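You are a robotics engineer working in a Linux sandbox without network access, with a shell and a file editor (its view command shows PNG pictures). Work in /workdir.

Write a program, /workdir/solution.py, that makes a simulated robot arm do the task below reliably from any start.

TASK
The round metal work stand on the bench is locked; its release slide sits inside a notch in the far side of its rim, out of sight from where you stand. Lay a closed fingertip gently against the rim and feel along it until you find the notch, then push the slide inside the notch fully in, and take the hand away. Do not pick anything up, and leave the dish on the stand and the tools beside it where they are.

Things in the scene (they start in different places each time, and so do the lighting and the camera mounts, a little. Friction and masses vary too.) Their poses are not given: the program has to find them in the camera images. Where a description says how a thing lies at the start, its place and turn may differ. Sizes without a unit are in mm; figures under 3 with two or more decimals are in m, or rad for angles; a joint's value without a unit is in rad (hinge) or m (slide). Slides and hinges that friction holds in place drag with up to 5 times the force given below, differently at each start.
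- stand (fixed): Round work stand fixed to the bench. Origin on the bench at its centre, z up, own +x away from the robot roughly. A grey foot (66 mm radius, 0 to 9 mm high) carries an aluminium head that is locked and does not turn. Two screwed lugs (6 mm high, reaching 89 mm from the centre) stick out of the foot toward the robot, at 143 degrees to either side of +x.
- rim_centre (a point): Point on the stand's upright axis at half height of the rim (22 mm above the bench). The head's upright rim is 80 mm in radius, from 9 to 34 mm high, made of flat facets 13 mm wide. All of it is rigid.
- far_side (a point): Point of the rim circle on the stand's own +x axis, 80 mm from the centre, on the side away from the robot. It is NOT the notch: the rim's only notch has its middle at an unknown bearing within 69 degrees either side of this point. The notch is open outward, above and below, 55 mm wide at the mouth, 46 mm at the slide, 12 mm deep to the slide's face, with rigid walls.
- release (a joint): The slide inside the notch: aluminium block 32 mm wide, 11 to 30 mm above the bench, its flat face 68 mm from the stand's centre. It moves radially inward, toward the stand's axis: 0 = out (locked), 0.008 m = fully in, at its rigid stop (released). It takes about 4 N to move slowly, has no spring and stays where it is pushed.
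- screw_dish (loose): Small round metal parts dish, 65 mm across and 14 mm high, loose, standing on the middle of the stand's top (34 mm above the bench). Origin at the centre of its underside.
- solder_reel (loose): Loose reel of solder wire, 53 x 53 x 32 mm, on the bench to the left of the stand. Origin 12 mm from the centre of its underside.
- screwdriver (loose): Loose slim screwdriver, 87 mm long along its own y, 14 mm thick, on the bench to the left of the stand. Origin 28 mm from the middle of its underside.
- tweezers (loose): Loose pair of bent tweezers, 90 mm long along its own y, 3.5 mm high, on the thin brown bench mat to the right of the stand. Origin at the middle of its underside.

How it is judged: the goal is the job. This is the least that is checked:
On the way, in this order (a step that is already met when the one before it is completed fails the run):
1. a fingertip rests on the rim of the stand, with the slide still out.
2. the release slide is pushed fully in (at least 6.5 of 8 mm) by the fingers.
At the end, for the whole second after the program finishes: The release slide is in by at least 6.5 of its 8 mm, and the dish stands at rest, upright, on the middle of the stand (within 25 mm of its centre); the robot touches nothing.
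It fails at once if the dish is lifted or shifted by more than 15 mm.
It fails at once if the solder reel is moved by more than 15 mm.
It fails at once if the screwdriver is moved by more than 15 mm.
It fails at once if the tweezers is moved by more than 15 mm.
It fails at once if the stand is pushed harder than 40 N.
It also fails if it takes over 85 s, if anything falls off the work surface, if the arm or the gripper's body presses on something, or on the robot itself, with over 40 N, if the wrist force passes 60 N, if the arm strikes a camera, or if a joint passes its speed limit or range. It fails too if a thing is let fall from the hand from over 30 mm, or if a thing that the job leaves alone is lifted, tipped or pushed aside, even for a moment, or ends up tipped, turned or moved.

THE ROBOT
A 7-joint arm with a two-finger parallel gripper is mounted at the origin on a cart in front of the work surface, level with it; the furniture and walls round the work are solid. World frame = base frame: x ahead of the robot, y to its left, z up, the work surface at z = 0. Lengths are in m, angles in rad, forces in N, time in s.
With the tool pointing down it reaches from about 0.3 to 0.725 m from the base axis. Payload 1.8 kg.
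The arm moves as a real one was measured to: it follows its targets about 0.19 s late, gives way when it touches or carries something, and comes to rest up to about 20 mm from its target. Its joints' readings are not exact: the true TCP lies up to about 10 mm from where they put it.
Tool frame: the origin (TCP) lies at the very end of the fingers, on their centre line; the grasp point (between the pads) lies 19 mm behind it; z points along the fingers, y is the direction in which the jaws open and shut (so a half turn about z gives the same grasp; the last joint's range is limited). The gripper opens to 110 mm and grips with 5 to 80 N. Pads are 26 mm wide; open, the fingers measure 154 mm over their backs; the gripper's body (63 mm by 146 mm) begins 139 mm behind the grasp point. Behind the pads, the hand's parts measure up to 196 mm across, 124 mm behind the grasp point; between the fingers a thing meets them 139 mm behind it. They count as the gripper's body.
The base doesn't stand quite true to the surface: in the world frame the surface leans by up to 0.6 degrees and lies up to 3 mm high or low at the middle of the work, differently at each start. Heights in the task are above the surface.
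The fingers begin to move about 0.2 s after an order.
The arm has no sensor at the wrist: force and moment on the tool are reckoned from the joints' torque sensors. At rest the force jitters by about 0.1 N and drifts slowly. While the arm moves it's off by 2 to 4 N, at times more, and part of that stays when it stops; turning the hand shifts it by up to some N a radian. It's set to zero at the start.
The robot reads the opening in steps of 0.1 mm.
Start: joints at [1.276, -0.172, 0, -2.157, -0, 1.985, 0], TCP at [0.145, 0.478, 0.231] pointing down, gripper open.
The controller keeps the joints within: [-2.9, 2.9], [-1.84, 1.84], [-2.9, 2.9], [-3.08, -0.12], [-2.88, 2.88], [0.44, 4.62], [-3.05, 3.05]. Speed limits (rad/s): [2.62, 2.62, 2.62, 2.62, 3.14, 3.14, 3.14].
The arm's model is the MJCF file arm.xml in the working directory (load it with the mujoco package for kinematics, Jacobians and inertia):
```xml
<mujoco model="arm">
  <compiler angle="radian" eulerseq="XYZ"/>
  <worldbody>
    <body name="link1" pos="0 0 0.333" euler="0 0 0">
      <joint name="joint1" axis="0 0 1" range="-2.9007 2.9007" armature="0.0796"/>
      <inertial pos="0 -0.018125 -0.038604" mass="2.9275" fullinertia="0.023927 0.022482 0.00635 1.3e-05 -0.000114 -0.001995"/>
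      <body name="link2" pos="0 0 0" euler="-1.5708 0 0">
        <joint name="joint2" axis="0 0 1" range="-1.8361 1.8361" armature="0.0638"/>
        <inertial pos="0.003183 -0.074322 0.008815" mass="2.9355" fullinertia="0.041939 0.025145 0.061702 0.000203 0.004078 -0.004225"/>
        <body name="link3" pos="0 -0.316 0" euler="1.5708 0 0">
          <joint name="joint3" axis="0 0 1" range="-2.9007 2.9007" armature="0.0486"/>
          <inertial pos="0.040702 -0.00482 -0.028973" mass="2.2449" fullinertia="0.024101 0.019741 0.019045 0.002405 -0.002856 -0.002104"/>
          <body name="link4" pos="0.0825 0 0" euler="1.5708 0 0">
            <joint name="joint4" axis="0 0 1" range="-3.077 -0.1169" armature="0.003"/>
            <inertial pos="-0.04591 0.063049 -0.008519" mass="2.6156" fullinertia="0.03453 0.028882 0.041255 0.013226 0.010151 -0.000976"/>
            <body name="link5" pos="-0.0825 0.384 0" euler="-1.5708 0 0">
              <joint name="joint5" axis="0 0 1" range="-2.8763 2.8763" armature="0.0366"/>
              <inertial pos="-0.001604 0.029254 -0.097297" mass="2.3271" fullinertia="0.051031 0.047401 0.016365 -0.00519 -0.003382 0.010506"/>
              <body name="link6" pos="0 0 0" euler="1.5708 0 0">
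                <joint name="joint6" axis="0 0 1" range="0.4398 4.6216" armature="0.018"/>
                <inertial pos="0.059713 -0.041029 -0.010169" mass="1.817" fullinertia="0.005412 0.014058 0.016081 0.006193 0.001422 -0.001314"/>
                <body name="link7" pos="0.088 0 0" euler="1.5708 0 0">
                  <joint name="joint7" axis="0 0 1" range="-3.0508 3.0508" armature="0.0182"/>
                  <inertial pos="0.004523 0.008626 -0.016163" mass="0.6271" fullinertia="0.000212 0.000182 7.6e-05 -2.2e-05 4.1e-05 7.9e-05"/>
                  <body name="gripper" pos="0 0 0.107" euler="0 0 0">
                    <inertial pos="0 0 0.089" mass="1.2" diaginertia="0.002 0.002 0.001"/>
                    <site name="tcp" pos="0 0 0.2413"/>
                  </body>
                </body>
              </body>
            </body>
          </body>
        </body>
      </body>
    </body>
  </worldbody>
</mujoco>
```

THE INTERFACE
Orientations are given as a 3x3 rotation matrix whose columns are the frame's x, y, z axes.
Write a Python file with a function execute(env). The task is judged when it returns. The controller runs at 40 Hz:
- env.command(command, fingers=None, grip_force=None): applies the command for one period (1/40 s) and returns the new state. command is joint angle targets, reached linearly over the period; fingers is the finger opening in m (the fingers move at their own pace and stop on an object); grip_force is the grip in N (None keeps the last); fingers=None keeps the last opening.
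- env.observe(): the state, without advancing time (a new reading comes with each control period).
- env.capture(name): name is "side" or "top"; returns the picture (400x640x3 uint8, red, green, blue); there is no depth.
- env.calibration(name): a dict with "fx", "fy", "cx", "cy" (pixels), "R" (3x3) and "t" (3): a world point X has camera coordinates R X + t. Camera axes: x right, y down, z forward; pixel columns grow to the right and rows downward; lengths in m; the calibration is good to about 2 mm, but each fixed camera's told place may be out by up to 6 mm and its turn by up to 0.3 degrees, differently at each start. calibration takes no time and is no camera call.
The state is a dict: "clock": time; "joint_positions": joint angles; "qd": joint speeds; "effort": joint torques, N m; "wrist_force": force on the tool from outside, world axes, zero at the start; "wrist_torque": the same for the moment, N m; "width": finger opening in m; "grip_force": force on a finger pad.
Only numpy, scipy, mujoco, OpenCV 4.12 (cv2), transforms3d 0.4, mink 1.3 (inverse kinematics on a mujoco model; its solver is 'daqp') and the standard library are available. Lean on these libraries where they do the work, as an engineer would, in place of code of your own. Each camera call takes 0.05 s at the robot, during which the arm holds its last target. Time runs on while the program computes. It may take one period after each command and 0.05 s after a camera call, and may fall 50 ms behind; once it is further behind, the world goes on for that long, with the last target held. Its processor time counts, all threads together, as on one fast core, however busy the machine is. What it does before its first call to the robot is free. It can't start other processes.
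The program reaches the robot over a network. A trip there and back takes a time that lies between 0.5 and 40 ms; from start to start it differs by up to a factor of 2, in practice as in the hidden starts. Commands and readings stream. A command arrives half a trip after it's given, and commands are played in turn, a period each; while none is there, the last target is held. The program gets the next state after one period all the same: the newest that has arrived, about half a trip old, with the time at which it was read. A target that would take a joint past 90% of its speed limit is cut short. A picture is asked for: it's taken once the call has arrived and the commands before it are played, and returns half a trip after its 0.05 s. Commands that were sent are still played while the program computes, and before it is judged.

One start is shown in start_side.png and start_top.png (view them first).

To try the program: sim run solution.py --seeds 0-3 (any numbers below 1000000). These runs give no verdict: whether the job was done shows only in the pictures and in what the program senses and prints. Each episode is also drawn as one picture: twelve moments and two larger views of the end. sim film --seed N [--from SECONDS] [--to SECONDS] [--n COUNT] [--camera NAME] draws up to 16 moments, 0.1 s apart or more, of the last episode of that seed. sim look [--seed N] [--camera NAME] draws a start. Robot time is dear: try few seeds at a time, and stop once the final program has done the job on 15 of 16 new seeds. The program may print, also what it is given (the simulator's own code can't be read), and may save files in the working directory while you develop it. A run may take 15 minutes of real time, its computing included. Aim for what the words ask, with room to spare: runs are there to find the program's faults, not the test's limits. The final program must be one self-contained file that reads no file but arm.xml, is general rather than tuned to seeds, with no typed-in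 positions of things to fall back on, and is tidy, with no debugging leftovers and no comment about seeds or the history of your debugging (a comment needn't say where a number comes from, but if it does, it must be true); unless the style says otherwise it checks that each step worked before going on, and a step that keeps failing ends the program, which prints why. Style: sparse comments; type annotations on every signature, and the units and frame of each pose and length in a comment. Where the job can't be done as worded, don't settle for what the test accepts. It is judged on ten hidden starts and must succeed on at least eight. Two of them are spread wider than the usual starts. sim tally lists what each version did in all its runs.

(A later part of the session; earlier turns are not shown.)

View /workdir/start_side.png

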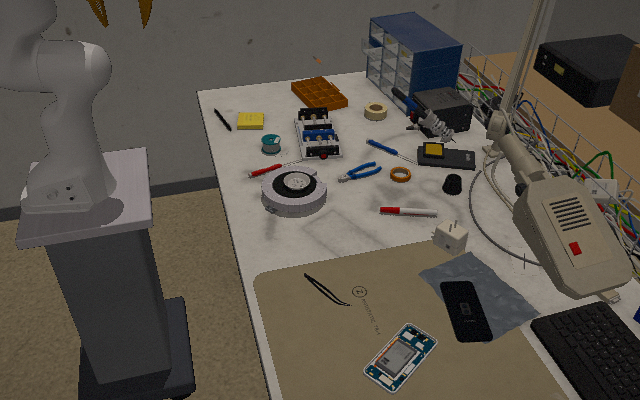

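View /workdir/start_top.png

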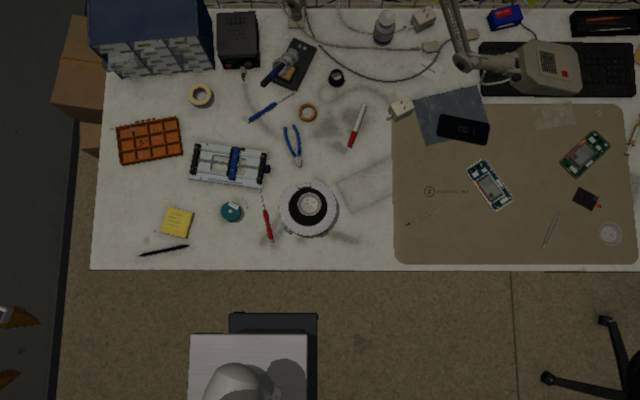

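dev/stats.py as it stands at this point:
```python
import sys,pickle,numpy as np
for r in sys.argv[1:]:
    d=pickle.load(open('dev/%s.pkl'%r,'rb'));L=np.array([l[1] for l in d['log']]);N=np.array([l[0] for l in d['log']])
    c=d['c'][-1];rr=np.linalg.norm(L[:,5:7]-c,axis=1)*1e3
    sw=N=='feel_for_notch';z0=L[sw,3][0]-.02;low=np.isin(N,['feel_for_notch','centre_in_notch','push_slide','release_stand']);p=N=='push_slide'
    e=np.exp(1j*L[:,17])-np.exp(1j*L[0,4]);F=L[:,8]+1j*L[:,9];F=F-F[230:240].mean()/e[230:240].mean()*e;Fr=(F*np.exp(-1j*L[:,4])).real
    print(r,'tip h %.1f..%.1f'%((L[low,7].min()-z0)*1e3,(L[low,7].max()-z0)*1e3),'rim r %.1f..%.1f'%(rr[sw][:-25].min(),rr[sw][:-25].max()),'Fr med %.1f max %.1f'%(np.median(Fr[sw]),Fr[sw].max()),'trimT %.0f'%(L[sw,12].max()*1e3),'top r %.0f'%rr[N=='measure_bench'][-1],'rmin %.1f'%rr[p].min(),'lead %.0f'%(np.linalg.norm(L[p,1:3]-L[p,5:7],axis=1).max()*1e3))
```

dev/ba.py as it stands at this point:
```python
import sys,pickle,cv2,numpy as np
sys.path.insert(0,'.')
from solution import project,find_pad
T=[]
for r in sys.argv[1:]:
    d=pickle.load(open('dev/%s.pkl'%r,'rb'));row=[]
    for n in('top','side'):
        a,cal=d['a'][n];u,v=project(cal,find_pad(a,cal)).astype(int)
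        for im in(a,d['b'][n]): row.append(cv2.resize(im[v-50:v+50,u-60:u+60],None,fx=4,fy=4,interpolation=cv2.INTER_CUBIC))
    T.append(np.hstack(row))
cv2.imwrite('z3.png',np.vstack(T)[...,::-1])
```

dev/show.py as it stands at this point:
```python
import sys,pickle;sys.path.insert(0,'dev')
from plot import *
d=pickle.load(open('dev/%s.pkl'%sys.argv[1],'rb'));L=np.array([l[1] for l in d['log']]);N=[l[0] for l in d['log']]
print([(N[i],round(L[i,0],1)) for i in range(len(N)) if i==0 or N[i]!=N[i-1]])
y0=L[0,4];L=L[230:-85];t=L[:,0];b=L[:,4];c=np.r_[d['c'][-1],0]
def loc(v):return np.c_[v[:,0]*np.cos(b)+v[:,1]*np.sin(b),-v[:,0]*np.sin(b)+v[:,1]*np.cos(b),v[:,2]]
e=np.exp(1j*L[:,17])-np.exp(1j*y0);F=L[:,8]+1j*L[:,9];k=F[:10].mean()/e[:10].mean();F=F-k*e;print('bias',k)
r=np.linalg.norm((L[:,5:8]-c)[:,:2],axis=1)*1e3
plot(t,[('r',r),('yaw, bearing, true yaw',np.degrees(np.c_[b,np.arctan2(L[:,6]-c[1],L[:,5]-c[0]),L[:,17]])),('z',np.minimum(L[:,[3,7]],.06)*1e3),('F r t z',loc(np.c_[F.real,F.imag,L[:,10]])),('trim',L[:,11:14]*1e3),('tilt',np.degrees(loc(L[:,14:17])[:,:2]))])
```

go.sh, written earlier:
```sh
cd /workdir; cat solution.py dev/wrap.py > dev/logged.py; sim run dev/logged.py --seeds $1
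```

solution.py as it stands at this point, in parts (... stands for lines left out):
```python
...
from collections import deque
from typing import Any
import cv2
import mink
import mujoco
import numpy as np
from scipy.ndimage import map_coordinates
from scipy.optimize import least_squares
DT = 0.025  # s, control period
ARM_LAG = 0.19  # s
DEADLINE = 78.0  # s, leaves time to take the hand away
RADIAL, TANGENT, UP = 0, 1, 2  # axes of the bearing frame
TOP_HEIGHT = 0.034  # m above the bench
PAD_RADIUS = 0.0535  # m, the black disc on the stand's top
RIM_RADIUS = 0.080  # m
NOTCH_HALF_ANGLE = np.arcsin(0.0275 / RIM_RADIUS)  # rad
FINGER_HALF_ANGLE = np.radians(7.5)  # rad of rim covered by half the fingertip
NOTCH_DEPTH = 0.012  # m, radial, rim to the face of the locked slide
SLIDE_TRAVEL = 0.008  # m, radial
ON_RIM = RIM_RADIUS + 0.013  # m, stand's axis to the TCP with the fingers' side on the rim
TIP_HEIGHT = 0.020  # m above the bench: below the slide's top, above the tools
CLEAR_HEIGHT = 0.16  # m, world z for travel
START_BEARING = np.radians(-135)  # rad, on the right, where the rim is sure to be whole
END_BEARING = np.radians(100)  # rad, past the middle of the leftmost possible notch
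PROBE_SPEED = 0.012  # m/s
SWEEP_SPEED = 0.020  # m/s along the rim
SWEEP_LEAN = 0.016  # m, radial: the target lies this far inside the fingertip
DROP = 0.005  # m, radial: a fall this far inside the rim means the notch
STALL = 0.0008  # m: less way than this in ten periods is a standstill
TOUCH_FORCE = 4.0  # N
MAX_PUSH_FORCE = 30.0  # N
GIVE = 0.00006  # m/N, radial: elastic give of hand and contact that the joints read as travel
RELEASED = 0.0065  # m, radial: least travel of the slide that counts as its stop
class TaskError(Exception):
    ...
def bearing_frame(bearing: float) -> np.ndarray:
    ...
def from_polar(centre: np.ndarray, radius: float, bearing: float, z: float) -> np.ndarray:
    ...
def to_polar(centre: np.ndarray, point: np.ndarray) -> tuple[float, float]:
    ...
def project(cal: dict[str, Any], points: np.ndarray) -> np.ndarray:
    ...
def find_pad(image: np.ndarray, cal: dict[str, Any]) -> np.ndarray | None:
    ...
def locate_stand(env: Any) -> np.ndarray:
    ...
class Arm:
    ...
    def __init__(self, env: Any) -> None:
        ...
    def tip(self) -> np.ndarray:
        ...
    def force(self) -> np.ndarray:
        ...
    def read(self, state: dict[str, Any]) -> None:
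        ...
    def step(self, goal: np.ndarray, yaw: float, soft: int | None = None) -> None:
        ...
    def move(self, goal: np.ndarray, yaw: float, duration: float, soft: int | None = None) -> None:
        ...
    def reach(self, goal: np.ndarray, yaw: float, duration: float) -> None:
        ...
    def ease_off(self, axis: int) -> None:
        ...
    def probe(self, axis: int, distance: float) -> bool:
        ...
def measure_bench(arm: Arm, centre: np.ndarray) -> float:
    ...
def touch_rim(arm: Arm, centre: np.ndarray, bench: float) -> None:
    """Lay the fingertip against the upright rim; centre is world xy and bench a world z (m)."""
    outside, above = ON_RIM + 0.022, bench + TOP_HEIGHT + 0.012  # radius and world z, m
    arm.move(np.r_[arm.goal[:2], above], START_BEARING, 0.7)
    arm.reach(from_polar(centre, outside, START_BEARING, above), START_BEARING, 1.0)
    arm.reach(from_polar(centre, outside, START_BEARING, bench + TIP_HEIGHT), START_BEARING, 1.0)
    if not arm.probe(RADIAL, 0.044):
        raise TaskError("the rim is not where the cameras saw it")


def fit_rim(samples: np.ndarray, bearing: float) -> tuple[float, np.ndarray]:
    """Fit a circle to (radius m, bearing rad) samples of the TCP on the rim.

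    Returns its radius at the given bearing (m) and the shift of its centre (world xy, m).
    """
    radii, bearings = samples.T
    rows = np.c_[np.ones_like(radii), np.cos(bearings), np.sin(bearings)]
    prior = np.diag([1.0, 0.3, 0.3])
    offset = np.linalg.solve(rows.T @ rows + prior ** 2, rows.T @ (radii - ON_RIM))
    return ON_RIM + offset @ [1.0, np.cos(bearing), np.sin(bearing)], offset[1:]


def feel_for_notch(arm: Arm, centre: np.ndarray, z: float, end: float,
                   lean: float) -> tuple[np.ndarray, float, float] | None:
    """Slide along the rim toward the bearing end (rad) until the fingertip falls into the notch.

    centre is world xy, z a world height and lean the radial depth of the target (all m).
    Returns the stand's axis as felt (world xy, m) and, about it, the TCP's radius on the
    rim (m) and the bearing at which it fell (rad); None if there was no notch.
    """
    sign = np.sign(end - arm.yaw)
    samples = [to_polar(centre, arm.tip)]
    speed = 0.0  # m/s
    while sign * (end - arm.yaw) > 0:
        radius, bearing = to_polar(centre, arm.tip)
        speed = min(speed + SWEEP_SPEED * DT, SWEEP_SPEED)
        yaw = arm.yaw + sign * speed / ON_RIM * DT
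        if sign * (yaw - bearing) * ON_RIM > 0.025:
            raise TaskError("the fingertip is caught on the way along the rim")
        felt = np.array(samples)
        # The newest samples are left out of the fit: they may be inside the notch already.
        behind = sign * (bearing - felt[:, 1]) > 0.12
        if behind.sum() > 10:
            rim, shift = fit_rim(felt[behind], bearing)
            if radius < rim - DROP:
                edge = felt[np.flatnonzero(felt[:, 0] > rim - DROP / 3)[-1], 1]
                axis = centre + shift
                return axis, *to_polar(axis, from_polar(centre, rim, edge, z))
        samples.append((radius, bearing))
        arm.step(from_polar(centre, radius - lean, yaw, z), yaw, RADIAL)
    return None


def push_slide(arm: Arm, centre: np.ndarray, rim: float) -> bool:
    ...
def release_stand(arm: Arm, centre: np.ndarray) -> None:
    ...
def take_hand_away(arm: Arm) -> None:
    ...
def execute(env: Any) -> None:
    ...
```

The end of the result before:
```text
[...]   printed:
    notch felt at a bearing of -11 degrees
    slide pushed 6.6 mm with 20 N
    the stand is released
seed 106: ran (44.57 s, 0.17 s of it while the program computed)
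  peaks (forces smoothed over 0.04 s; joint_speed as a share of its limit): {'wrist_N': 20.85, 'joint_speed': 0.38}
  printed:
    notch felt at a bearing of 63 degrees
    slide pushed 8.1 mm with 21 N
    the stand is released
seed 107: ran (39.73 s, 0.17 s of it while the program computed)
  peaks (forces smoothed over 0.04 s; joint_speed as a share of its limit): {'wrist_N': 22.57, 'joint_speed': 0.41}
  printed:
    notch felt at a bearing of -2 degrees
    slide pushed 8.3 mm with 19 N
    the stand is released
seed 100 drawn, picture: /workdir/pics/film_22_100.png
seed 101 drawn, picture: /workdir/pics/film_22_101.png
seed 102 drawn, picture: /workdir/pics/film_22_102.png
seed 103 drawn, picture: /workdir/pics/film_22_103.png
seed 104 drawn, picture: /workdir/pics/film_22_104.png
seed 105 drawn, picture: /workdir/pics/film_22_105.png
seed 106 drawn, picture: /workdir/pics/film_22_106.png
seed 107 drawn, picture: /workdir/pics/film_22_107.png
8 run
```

```bash
cd /workdir; sh dev/go.sh 103,105 | tee dev/o.txt; R=$(grep -o 'run_[0-9]*' dev/o.txt); python dev/stats.py $R; python dev/ba.py $R;  python dev/show.py $(echo $R | cut -d' ' -f1); cp z.png z2.png; python dev/show.py $(echo $R | cut -d' ' -f2)
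```

View /workdir/z.png

View /workdir/z2.png

View /workdir/z3.png

```text
seed 103: ran (43.37 s, 0.11 s of it while the program computed)
  peaks (forces smoothed over 0.04 s; joint_speed as a share of its limit): {'wrist_N': 15.3, 'joint_speed': 0.34}
  printed:
    notch felt at a bearing of 65 degrees
    seen [ 0.4818 -0.1459] shift [ 10.  -13.3] rim 93.1 bench 0.2
    slide pushed 7.2 mm with 16 N
    the stand is released
    run_81190
seed 105: ran (38.44 s, 0.14 s of it while the program computed)
  peaks (forces smoothed over 0.04 s; joint_speed as a share of its limit): {'wrist_N': 23.94, 'joint_speed': 0.35}
  printed:
    notch felt at a bearing of -11 degrees
    seen [ 0.4419 -0.1236] shift [ 2.  -6.4] rim 92.0 bench 5.9
    slide pushed 6.7 mm with 21 N
    the stand is released
    run_94867
seed 103 drawn, picture: /workdir/pics/film_24_103.png
seed 105 drawn, picture: /workdir/pics/film_24_105.png
2 run
run_81190 tip h 14.4..22.9 rim r 92.7..94.5 Fr med 4.5 max 8.4 trimT 31 top r 75 rmin 72.9 lead 40
run_94867 tip h 13.6..23.4 rim r 92.6..93.1 Fr med 6.9 max 9.7 trimT 31 top r 73 rmin 72.1 lead 64
[('measure_bench', np.float64(0.4)), ('touch_rim', np.float64(10.0)), ('feel_for_notch', np.float64(16.9)), ('release_stand', np.float64(31.7)), ('push_slide', np.float64(33.6)), ('release_stand', np.float64(38.0)), ('take_hand_away', np.float64(39.2))]
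bias (0.676209322852196-2.523243236305228j)
[('measure_bench', np.float64(0.5)), ('touch_rim', np.float64(9.5)), ('feel_for_notch', np.float64(16.3)), ('release_stand', np.float64(25.7)), ('push_slide', np.float64(26.9)), ('release_stand', np.float64(33.2)), ('take_hand_away', np.float64(34.4))]
bias (3.442748940531943+0.10876919334307567j)
```

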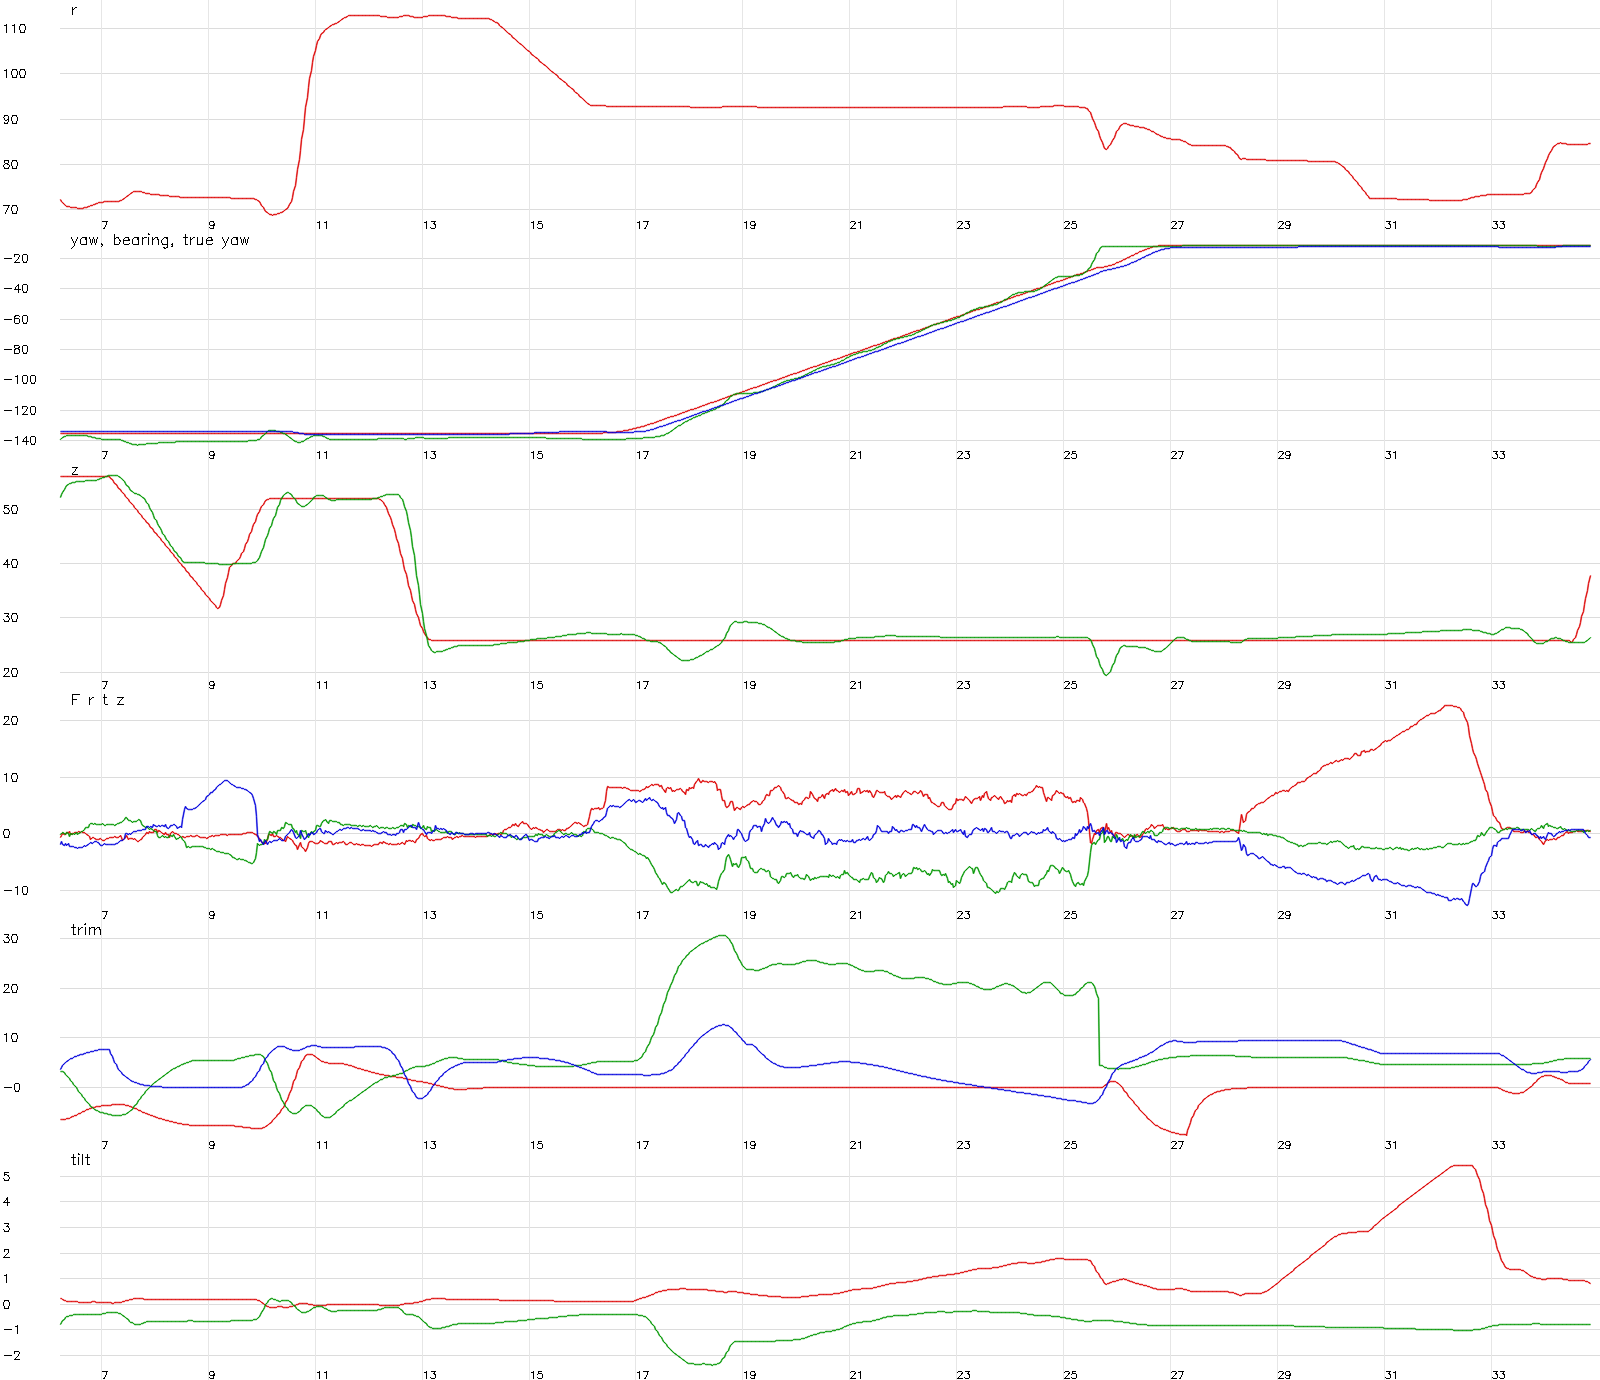

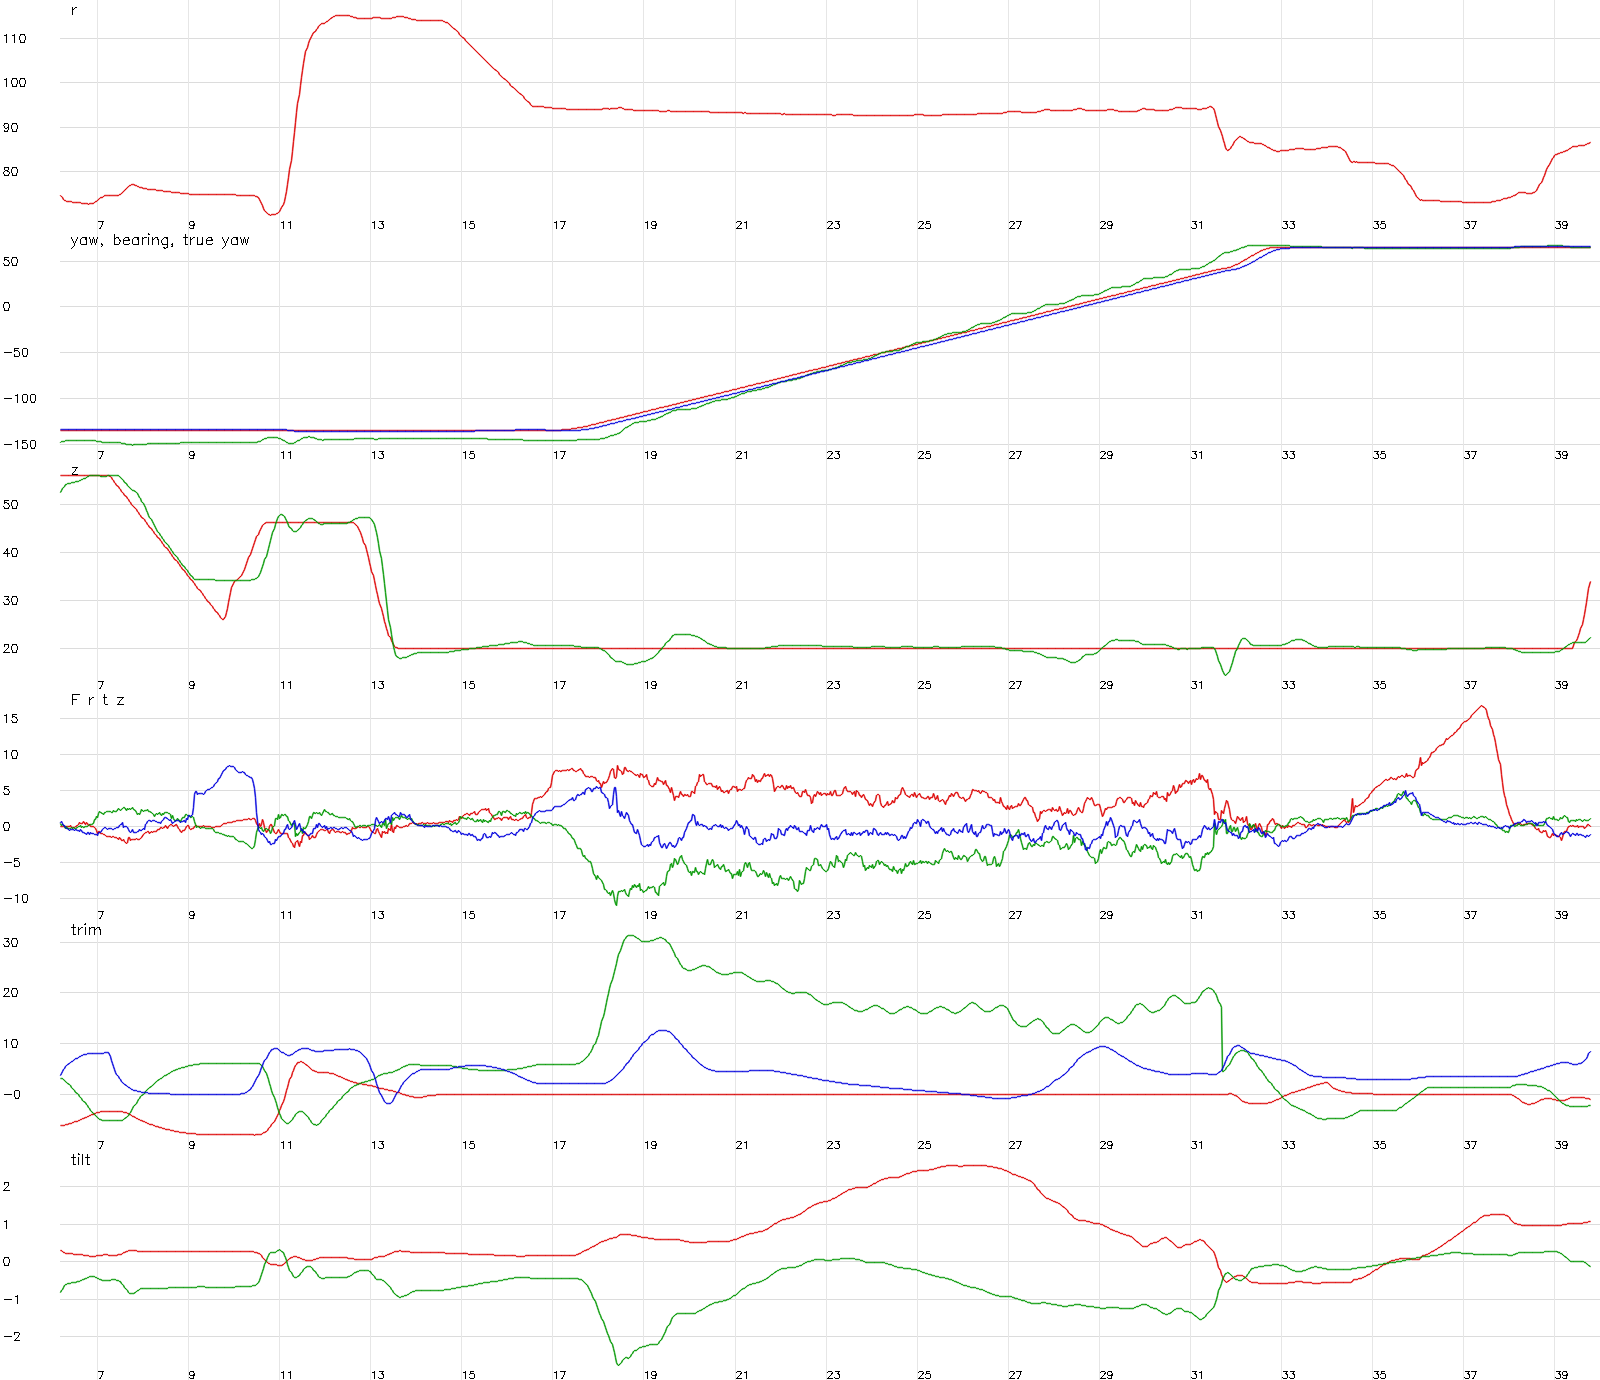

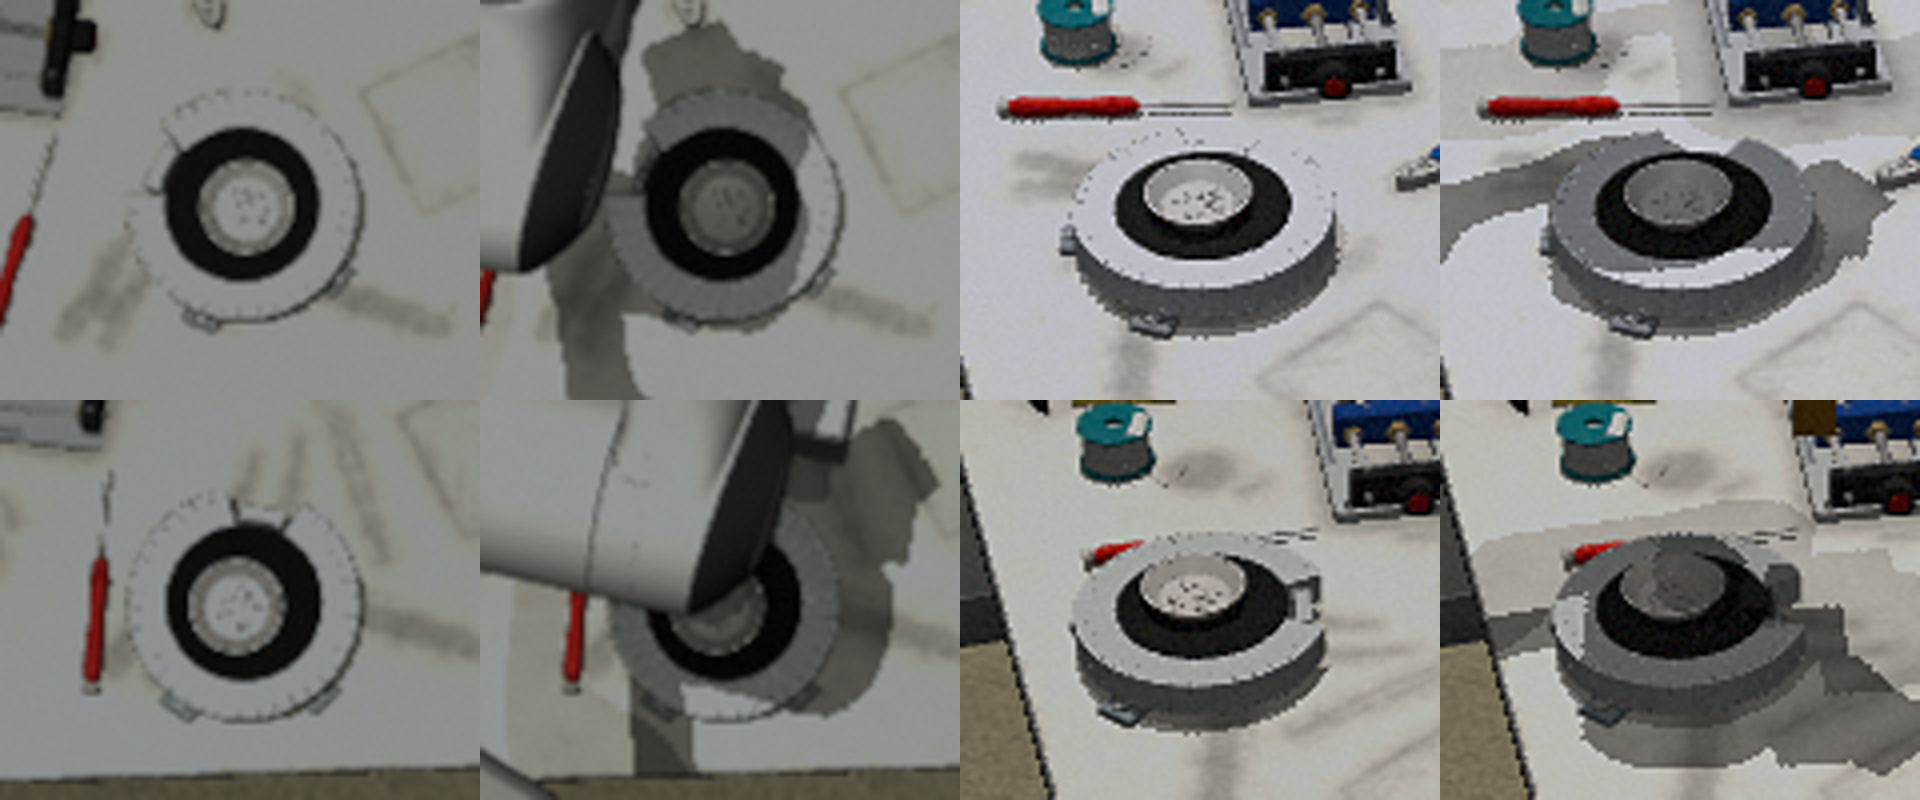

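```bash
cd /workdir; python - <<'E'
s=open('solution.py').read()
def rep(a,b):
    global s
    assert s.count(a)==1,a
    s=s.replace(a,b)
i=s.index("def fit_rim");j=s.index("def feel_for_notch")
s=s[:i]+'''def fit_rim(points: np.ndarray, seen: np.ndarray) -> tuple[np.ndarray, float]:
    """Centre and radius (m) of the circle through points, weakly held to the seen centre (all world xy, m)."""
    prior = np.r_[seen, ON_RIM]

    def misfit(circle: np.ndarray) -> np.ndarray:
        off_circle = np.linalg.norm(points - circle[:2], axis=1) - circle[2]
        return np.r_[off_circle, (circle - prior) * [0.2, 0.2, 3.0]]

    circle = least_squares(misfit, prior, method="lm", xtol=1e-5).x
    return circle[:2], float(circle[2])


'''+s[j:]
i=s.index("    samples = [to_polar");j=s.index("    return None\n\n\ndef push")
s=s[:i]+'''    track = np.empty((0, 3))  # TCP on the rim: world x and y (m), bearing (rad)
    speed = 0.0  # m/s
    while sign * (end - arm.yaw) > 0:
        radius, bearing = to_polar(centre, arm.tip)
        speed = min(speed + SWEEP_SPEED * DT, SWEEP_SPEED)
        yaw = arm.yaw + sign * speed / ON_RIM * DT
        if sign * (yaw - bearing) * ON_RIM > 0.03:
            raise TaskError("the fingertip is caught on the way along the rim")
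        # The newest points are left out of the fit: they may be inside the notch already.
        behind = track[sign * (bearing - track[:, 2]) > 0.12, :2]
        if len(behind) > 10:
            axis, rim = fit_rim(behind, centre)
            if to_polar(axis, arm.tip)[0] < rim - DROP:
                on_rim = track[np.linalg.norm(track[:, :2] - axis, axis=1) > rim - DROP / 3]
                return axis, rim, to_polar(axis, on_rim[-1])[1]
        track = np.vstack([track, np.r_[arm.tip[:2], bearing]])
        # The arm presses harder for the same lean on the near side of the stand.
        share = np.interp(yaw, [START_BEARING, -np.pi / 4], [0.7, 1.0])
        arm.step(from_polar(centre, radius - share * lean, yaw, z), yaw, RADIAL)
'''+s[j:]
rep("ON_RIM + 0.022,","ON_RIM + 0.026,")
rep("RADIAL, 0.044)","RADIAL, 0.05)")
open('solution.py','w').write(s)
E
cat > dev/off.py <<'E'
import sys,glob,pickle,time,numpy as np
sys.path.insert(0,'.')
from solution import *
for f in sorted(glob.glob('dev/run_*.pkl')):
    d=pickle.load(open(f,'rb'));L=np.array([l[1] for l in d['log']]);N=np.array([l[0] for l in d['log']])
    c=d['c'][0];S=L[N=='feel_for_notch'];P=S[:,5:7];b=np.arctan2(*(P-c).T[::-1])
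    if b[0]>0: continue
    res=[];t=time.process_time()
    for k in range(len(P)):
        m=b[k]-b[:k]>.12
        if m.sum()>10:
            a,r=fit_rim(P[:k][m],c);res.append(np.linalg.norm(P[k]-a)-r)
    t=(time.process_time()-t)/len(res);res=np.array(res)*1e3
    p=L[N=='push_slide'];F=np.linalg.norm(p[:,8:10]-p[15,8:10],axis=1);k=F.argmax()
    print(f,'rim %.1f resid %.1f..%.1f last %.1f travel %.1f lag %.0f  %.1f ms'%(r*1e3,res[:-15].min(),res[:-15].max(),res[-1],1e3*(r-.012-np.linalg.norm(p[k,5:7]-a)-GIVE*F[k]),(S[:,4]-b).max()*93,t*1e3),[find_pad(*d['a'][n]) is not None for n in d['a']])
E
python dev/off.py
```

```text
dev/run_49262.pkl rim 93.0 resid -0.4..0.3 last -6.1 travel 7.4 lag 11  2.9 ms [True, True]
dev/run_50896.pkl rim 93.1 resid -0.1..1.2 last -5.0 travel 7.6 lag 9  2.7 ms [True, True]
dev/run_65177.pkl rim 93.0 resid -0.4..0.9 last -6.1 travel 7.1 lag 16  1.1 ms [True, True]
dev/run_65439.pkl rim 93.5 resid -0.0..1.4 last -4.9 travel 7.9 lag 14  1.3 ms [True, True]
dev/run_66143.pkl rim 93.5 resid -0.0..1.4 last -5.0 travel 7.6 lag 14  1.3 ms [True, True]
dev/run_68065.pkl rim 93.7 resid -0.2..0.7 last -5.8 travel 8.9 lag 11  1.4 ms [True, True]
dev/run_6992.pkl rim 93.6 resid -0.1..0.7 last -5.0 travel 8.0 lag 11  1.2 ms [True, True]
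dev/run_71642.pkl rim 93.7 resid -0.1..0.8 last -5.7 travel 7.6 lag 9  1.3 ms [True, True]
dev/run_81190.pkl rim 94.2 resid -0.4..2.6 last -6.1 travel 8.8 lag 13  1.6 ms [True, True]
dev/run_83337.pkl rim 93.7 resid -0.2..0.7 last -5.7 travel 8.5 lag 11  1.7 ms [True, True]
dev/run_9037.pkl rim 93.0 resid -0.3..1.0 last -5.8 travel 7.7 lag 11  1.3 ms [True, True]
dev/run_94867.pkl rim 92.9 resid -0.1..0.8 last -5.6 travel 7.4 lag 11  1.1 ms [True, True]
```

```bash
cd /workdir; sim run solution.py --seeds 200-207 | grep -v -e drawn -e printed
```

```text
seed 200: ran (39.95 s, 0.5 s of it while the program computed)
  peaks (forces smoothed over 0.04 s; joint_speed as a share of its limit): {'wrist_N': 21.92, 'joint_speed': 0.42}
    notch felt at a bearing of -1 degrees
    slide pushed 7.5 mm with 20 N
    the stand is released
seed 201: ran (38.61 s, 0.29 s of it while the program computed)
  peaks (forces smoothed over 0.04 s; joint_speed as a share of its limit): {'wrist_N': 20.43, 'joint_speed': 0.48}
    notch felt at a bearing of 16 degrees
    slide pushed 8.3 mm with 21 N
    the stand is released
seed 202: ran (36.17 s, 0.34 s of it while the program computed)
  peaks (forces smoothed over 0.04 s; joint_speed as a share of its limit): {'wrist_N': 21.52, 'joint_speed': 0.42}
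    notch felt at a bearing of -27 degrees
    slide pushed 7.7 mm with 20 N
    the stand is released
seed 203: ran (35.76 s, 0.33 s of it while the program computed)
  peaks (forces smoothed over 0.04 s; joint_speed as a share of its limit): {'wrist_N': 21.94, 'joint_speed': 0.39}
    notch felt at a bearing of -39 degrees
    slide pushed 7.4 mm with 22 N
    the stand is released
seed 204: ran (34.3 s, 0.17 s of it while the program computed)
  peaks (forces smoothed over 0.04 s; joint_speed as a share of its limit): {'wrist_N': 20.97, 'joint_speed': 0.33}
    notch felt at a bearing of -74 degrees
    slide pushed 8.1 mm with 22 N
    the stand is released
seed 205: ran (37.92 s, 0.05 s of it while the program computed)
  peaks (forces smoothed over 0.04 s; joint_speed as a share of its limit): {'wrist_N': 21.75, 'joint_speed': 0.42}
    notch felt at a bearing of -13 degrees
    slide pushed 7.4 mm with 22 N
    the stand is released
seed 206: ran (42.43 s, 0.05 s of it while the program computed)
  peaks (forces smoothed over 0.04 s; joint_speed as a share of its limit): {'wrist_N': 15.9, 'joint_speed': 0.36}
    notch felt at a bearing of 58 degrees
    slide pushed 8.3 mm with 17 N
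    the stand is released
seed 207: ran (42.79 s, 0.3 s of it while the program computed)
  peaks (forces smoothed over 0.04 s; joint_speed as a share of its limit): {'wrist_N': 17.53, 'joint_speed': 0.34}
    notch felt at a bearing of 47 degrees
    slide pushed 8.0 mm with 18 N
    the stand is released
8 run
```

```bash
cd /workdir; sim run solution.py --seeds 208-215 | grep -v -e drawn -e printed; sim film --seed 207 --camera side --n 2 --from 0 --to 43; sim tally; ls pics | tail -30
```

```text
seed 208: ran (41.52 s, 0.17 s of it while the program computed)
  peaks (forces smoothed over 0.04 s; joint_speed as a share of its limit): {'wrist_N': 17.2, 'joint_speed': 0.4}
    notch felt at a bearing of 48 degrees
    slide pushed 8.5 mm with 17 N
    the stand is released
seed 209: ran (34.7 s, 0.19 s of it while the program computed)
  peaks (forces smoothed over 0.04 s; joint_speed as a share of its limit): {'wrist_N': 21.78, 'joint_speed': 0.37}
    notch felt at a bearing of -60 degrees
    slide pushed 7.8 mm with 21 N
    the stand is released
seed 210: ran (33.01 s, 0.17 s of it while the program computed)
  peaks (forces smoothed over 0.04 s; joint_speed as a share of its limit): {'wrist_N': 21.57, 'joint_speed': 0.44}
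    notch felt at a bearing of -75 degrees
    slide pushed 7.8 mm with 20 N
    the stand is released
seed 211: ran (38.0 s, 0.16 s of it while the program computed)
  peaks (forces smoothed over 0.04 s; joint_speed as a share of its limit): {'wrist_N': 16.62, 'joint_speed': 0.32}
    notch felt at a bearing of -13 degrees
    slide pushed 7.4 mm with 17 N
    the stand is released
seed 212: ran (36.87 s, 0.15 s of it while the program computed)
  peaks (forces smoothed over 0.04 s; joint_speed as a share of its limit): {'wrist_N': 23.86, 'joint_speed': 0.42}
    notch felt at a bearing of -42 degrees
    slide pushed 7.6 mm with 22 N
    the stand is released
seed 213: ran (39.74 s, 0.15 s of it while the program computed)
  peaks (forces smoothed over 0.04 s; joint_speed as a share of its limit): {'wrist_N': 21.53, 'joint_speed': 0.37}
    notch felt at a bearing of -11 degrees
    slide pushed 7.2 mm with 21 N
    the stand is released
seed 214: ran (37.74 s, 0.1 s of it while the program computed)
  peaks (forces smoothed over 0.04 s; joint_speed as a share of its limit): {'wrist_N': 12.83, 'joint_speed': 0.44}
    notch felt at a bearing of 2 degrees
    slide pushed 8.0 mm with 12 N
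    the stand is released
seed 215: ran (38.8 s, 0.1 s of it while the program computed)
  peaks (forces smoothed over 0.04 s; joint_speed as a share of its limit): {'wrist_N': 14.18, 'joint_speed': 0.46}
    notch felt at a bearing of 7 degrees
    slide pushed 8.4 mm with 16 N
    the stand is released
8 run
picture: /workdir/pics/part_0_207.png
version 1, dev/cap.py: 2 runs, on seeds 0-1; peak wrist force 0 N, highest fall 0 mm, largest shift of a thing to be left alone 0 mm
version 2, dev/e1.py: 1 runs, on seeds 0; peak wrist force 16 N, highest fall 0 mm, largest shift of a thing to be left alone 0 mm
version 3, dev/logged.py: 2 runs, on seeds 0-1; peak wrist force 23 N, highest fall 0 mm, largest shift of a thing to be left alone 0 mm
version 4, dev/logged.py: 5 runs, on seeds 2-6; peak wrist force 22 N, highest fall 0 mm, largest shift of a thing to be left alone 0 mm
version 5, dev/logged.py: 3 runs, on seeds 4,6-7; peak wrist force 29 N, highest fall 0 mm, largest shift of a thing to be left alone 0 mm
version 6, dev/rev.py: 1 runs, on seeds 3; peak wrist force 23 N, highest fall 0 mm, largest shift of a thing to be left alone 0 mm
version 7, solution.py: 8 runs, on seeds 100-107; peak wrist force 23 N, highest fall 0 mm, largest shift of a thing to be left alone 0 mm
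version 8, dev/logged.py: 2 runs, on seeds 103,105; peak wrist force 24 N, highest fall 0 mm, largest shift of a thing to be left alone 0 mm
version 9, solution.py as it stands: 16 runs, on seeds 200-215; peak wrist force 24 N, highest fall 0 mm, largest shift of a thing to be left alone 0 mm
film_32_202.png
film_32_203.png
film_32_204.png
film_32_205.png
film_32_206.png
film_32_207.png
film_3_0.png
film_40_208.png
film_40_209.png
film_40_210.png
film_40_211.png
film_40_212.png
film_40_213.png
film_40_214.png
film_40_215.png
film_5_0.png
film_5_1.png
look_1.png
look_10.png
look_11.png
look_12.png
look_2.png
look_3.png
look_4.png
look_5.png
look_6.png
look_7.png
look_8.png
look_9.png
part_0_207.png
```

```bash
cd /workdir; python -c "
import cv2,glob,numpy as np
fs=sorted(glob.glob('pics/film_*_2[01][0-9].png'),key=lambda f:f[-7:]);print(len(fs))
T=[]
for f in fs:
    a=cv2.imread(f)[675:,600:];t=cv2.resize(a[90:310,170:410],None,fx=2,fy=2,interpolation=cv2.INTER_CUBIC);cv2.putText(t,f[-7:-4],(5,20),0,.7,(0,0,255),2);T.append(t)
cv2.imwrite('z.png',np.vstack([np.hstack(T[i:i+4]) for i in range(0,16,4)]))"
```

View /workdir/z.png

```text
16
```

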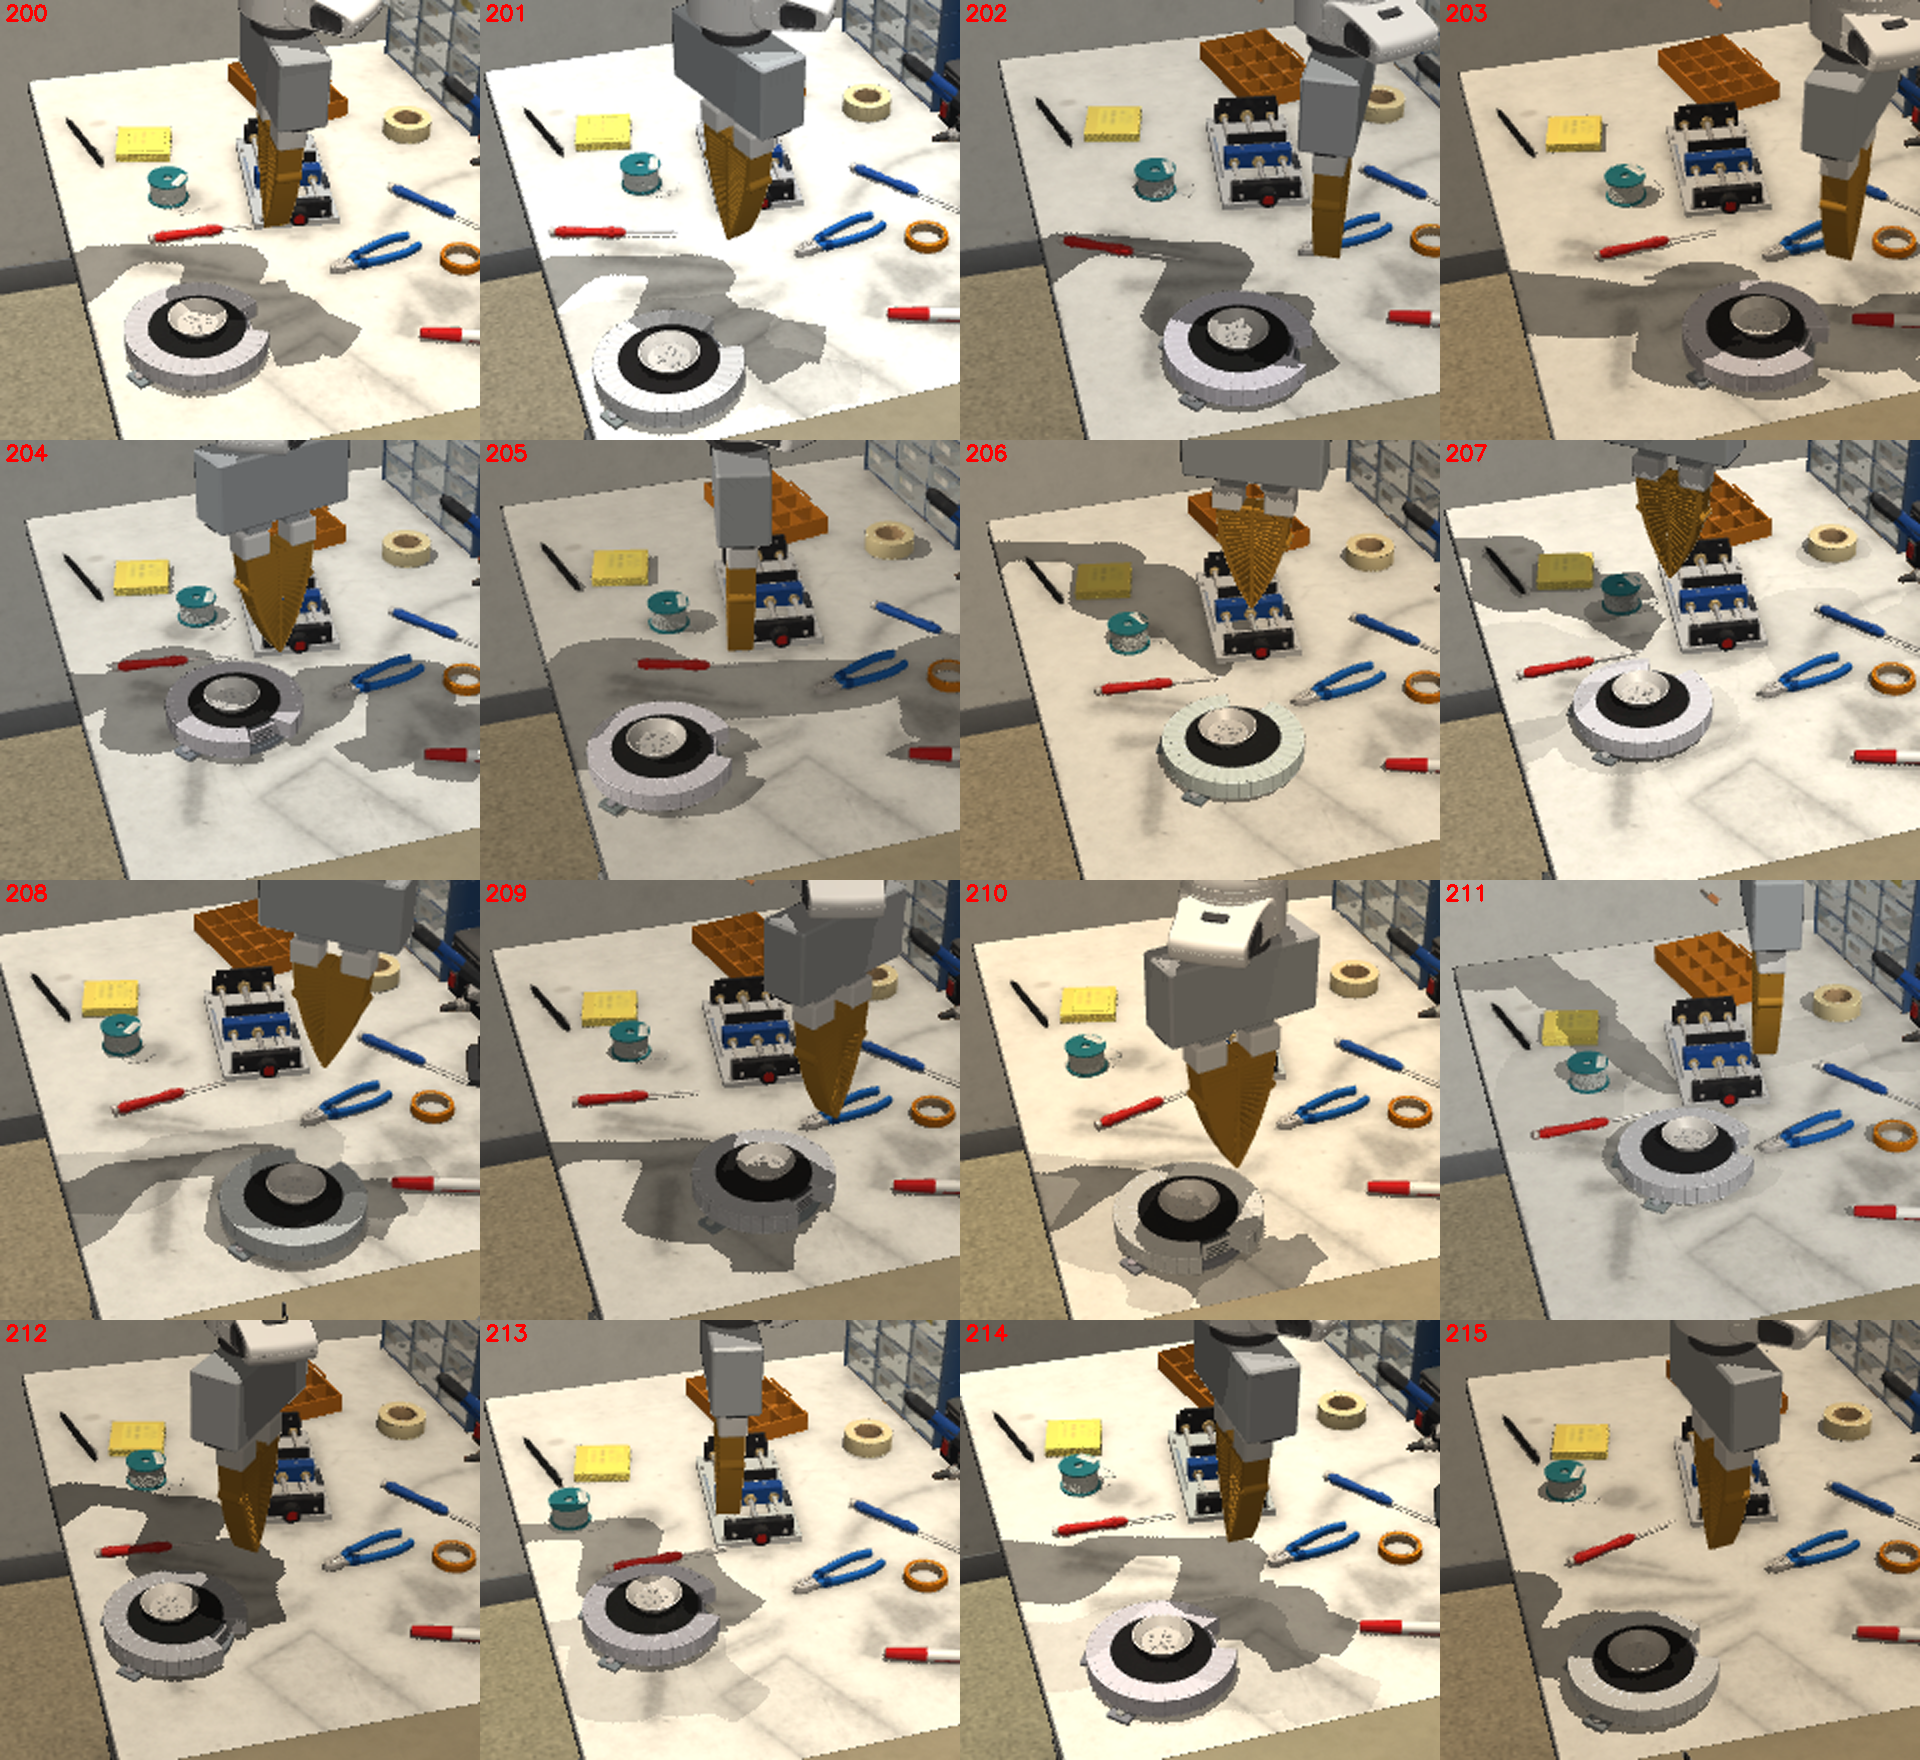

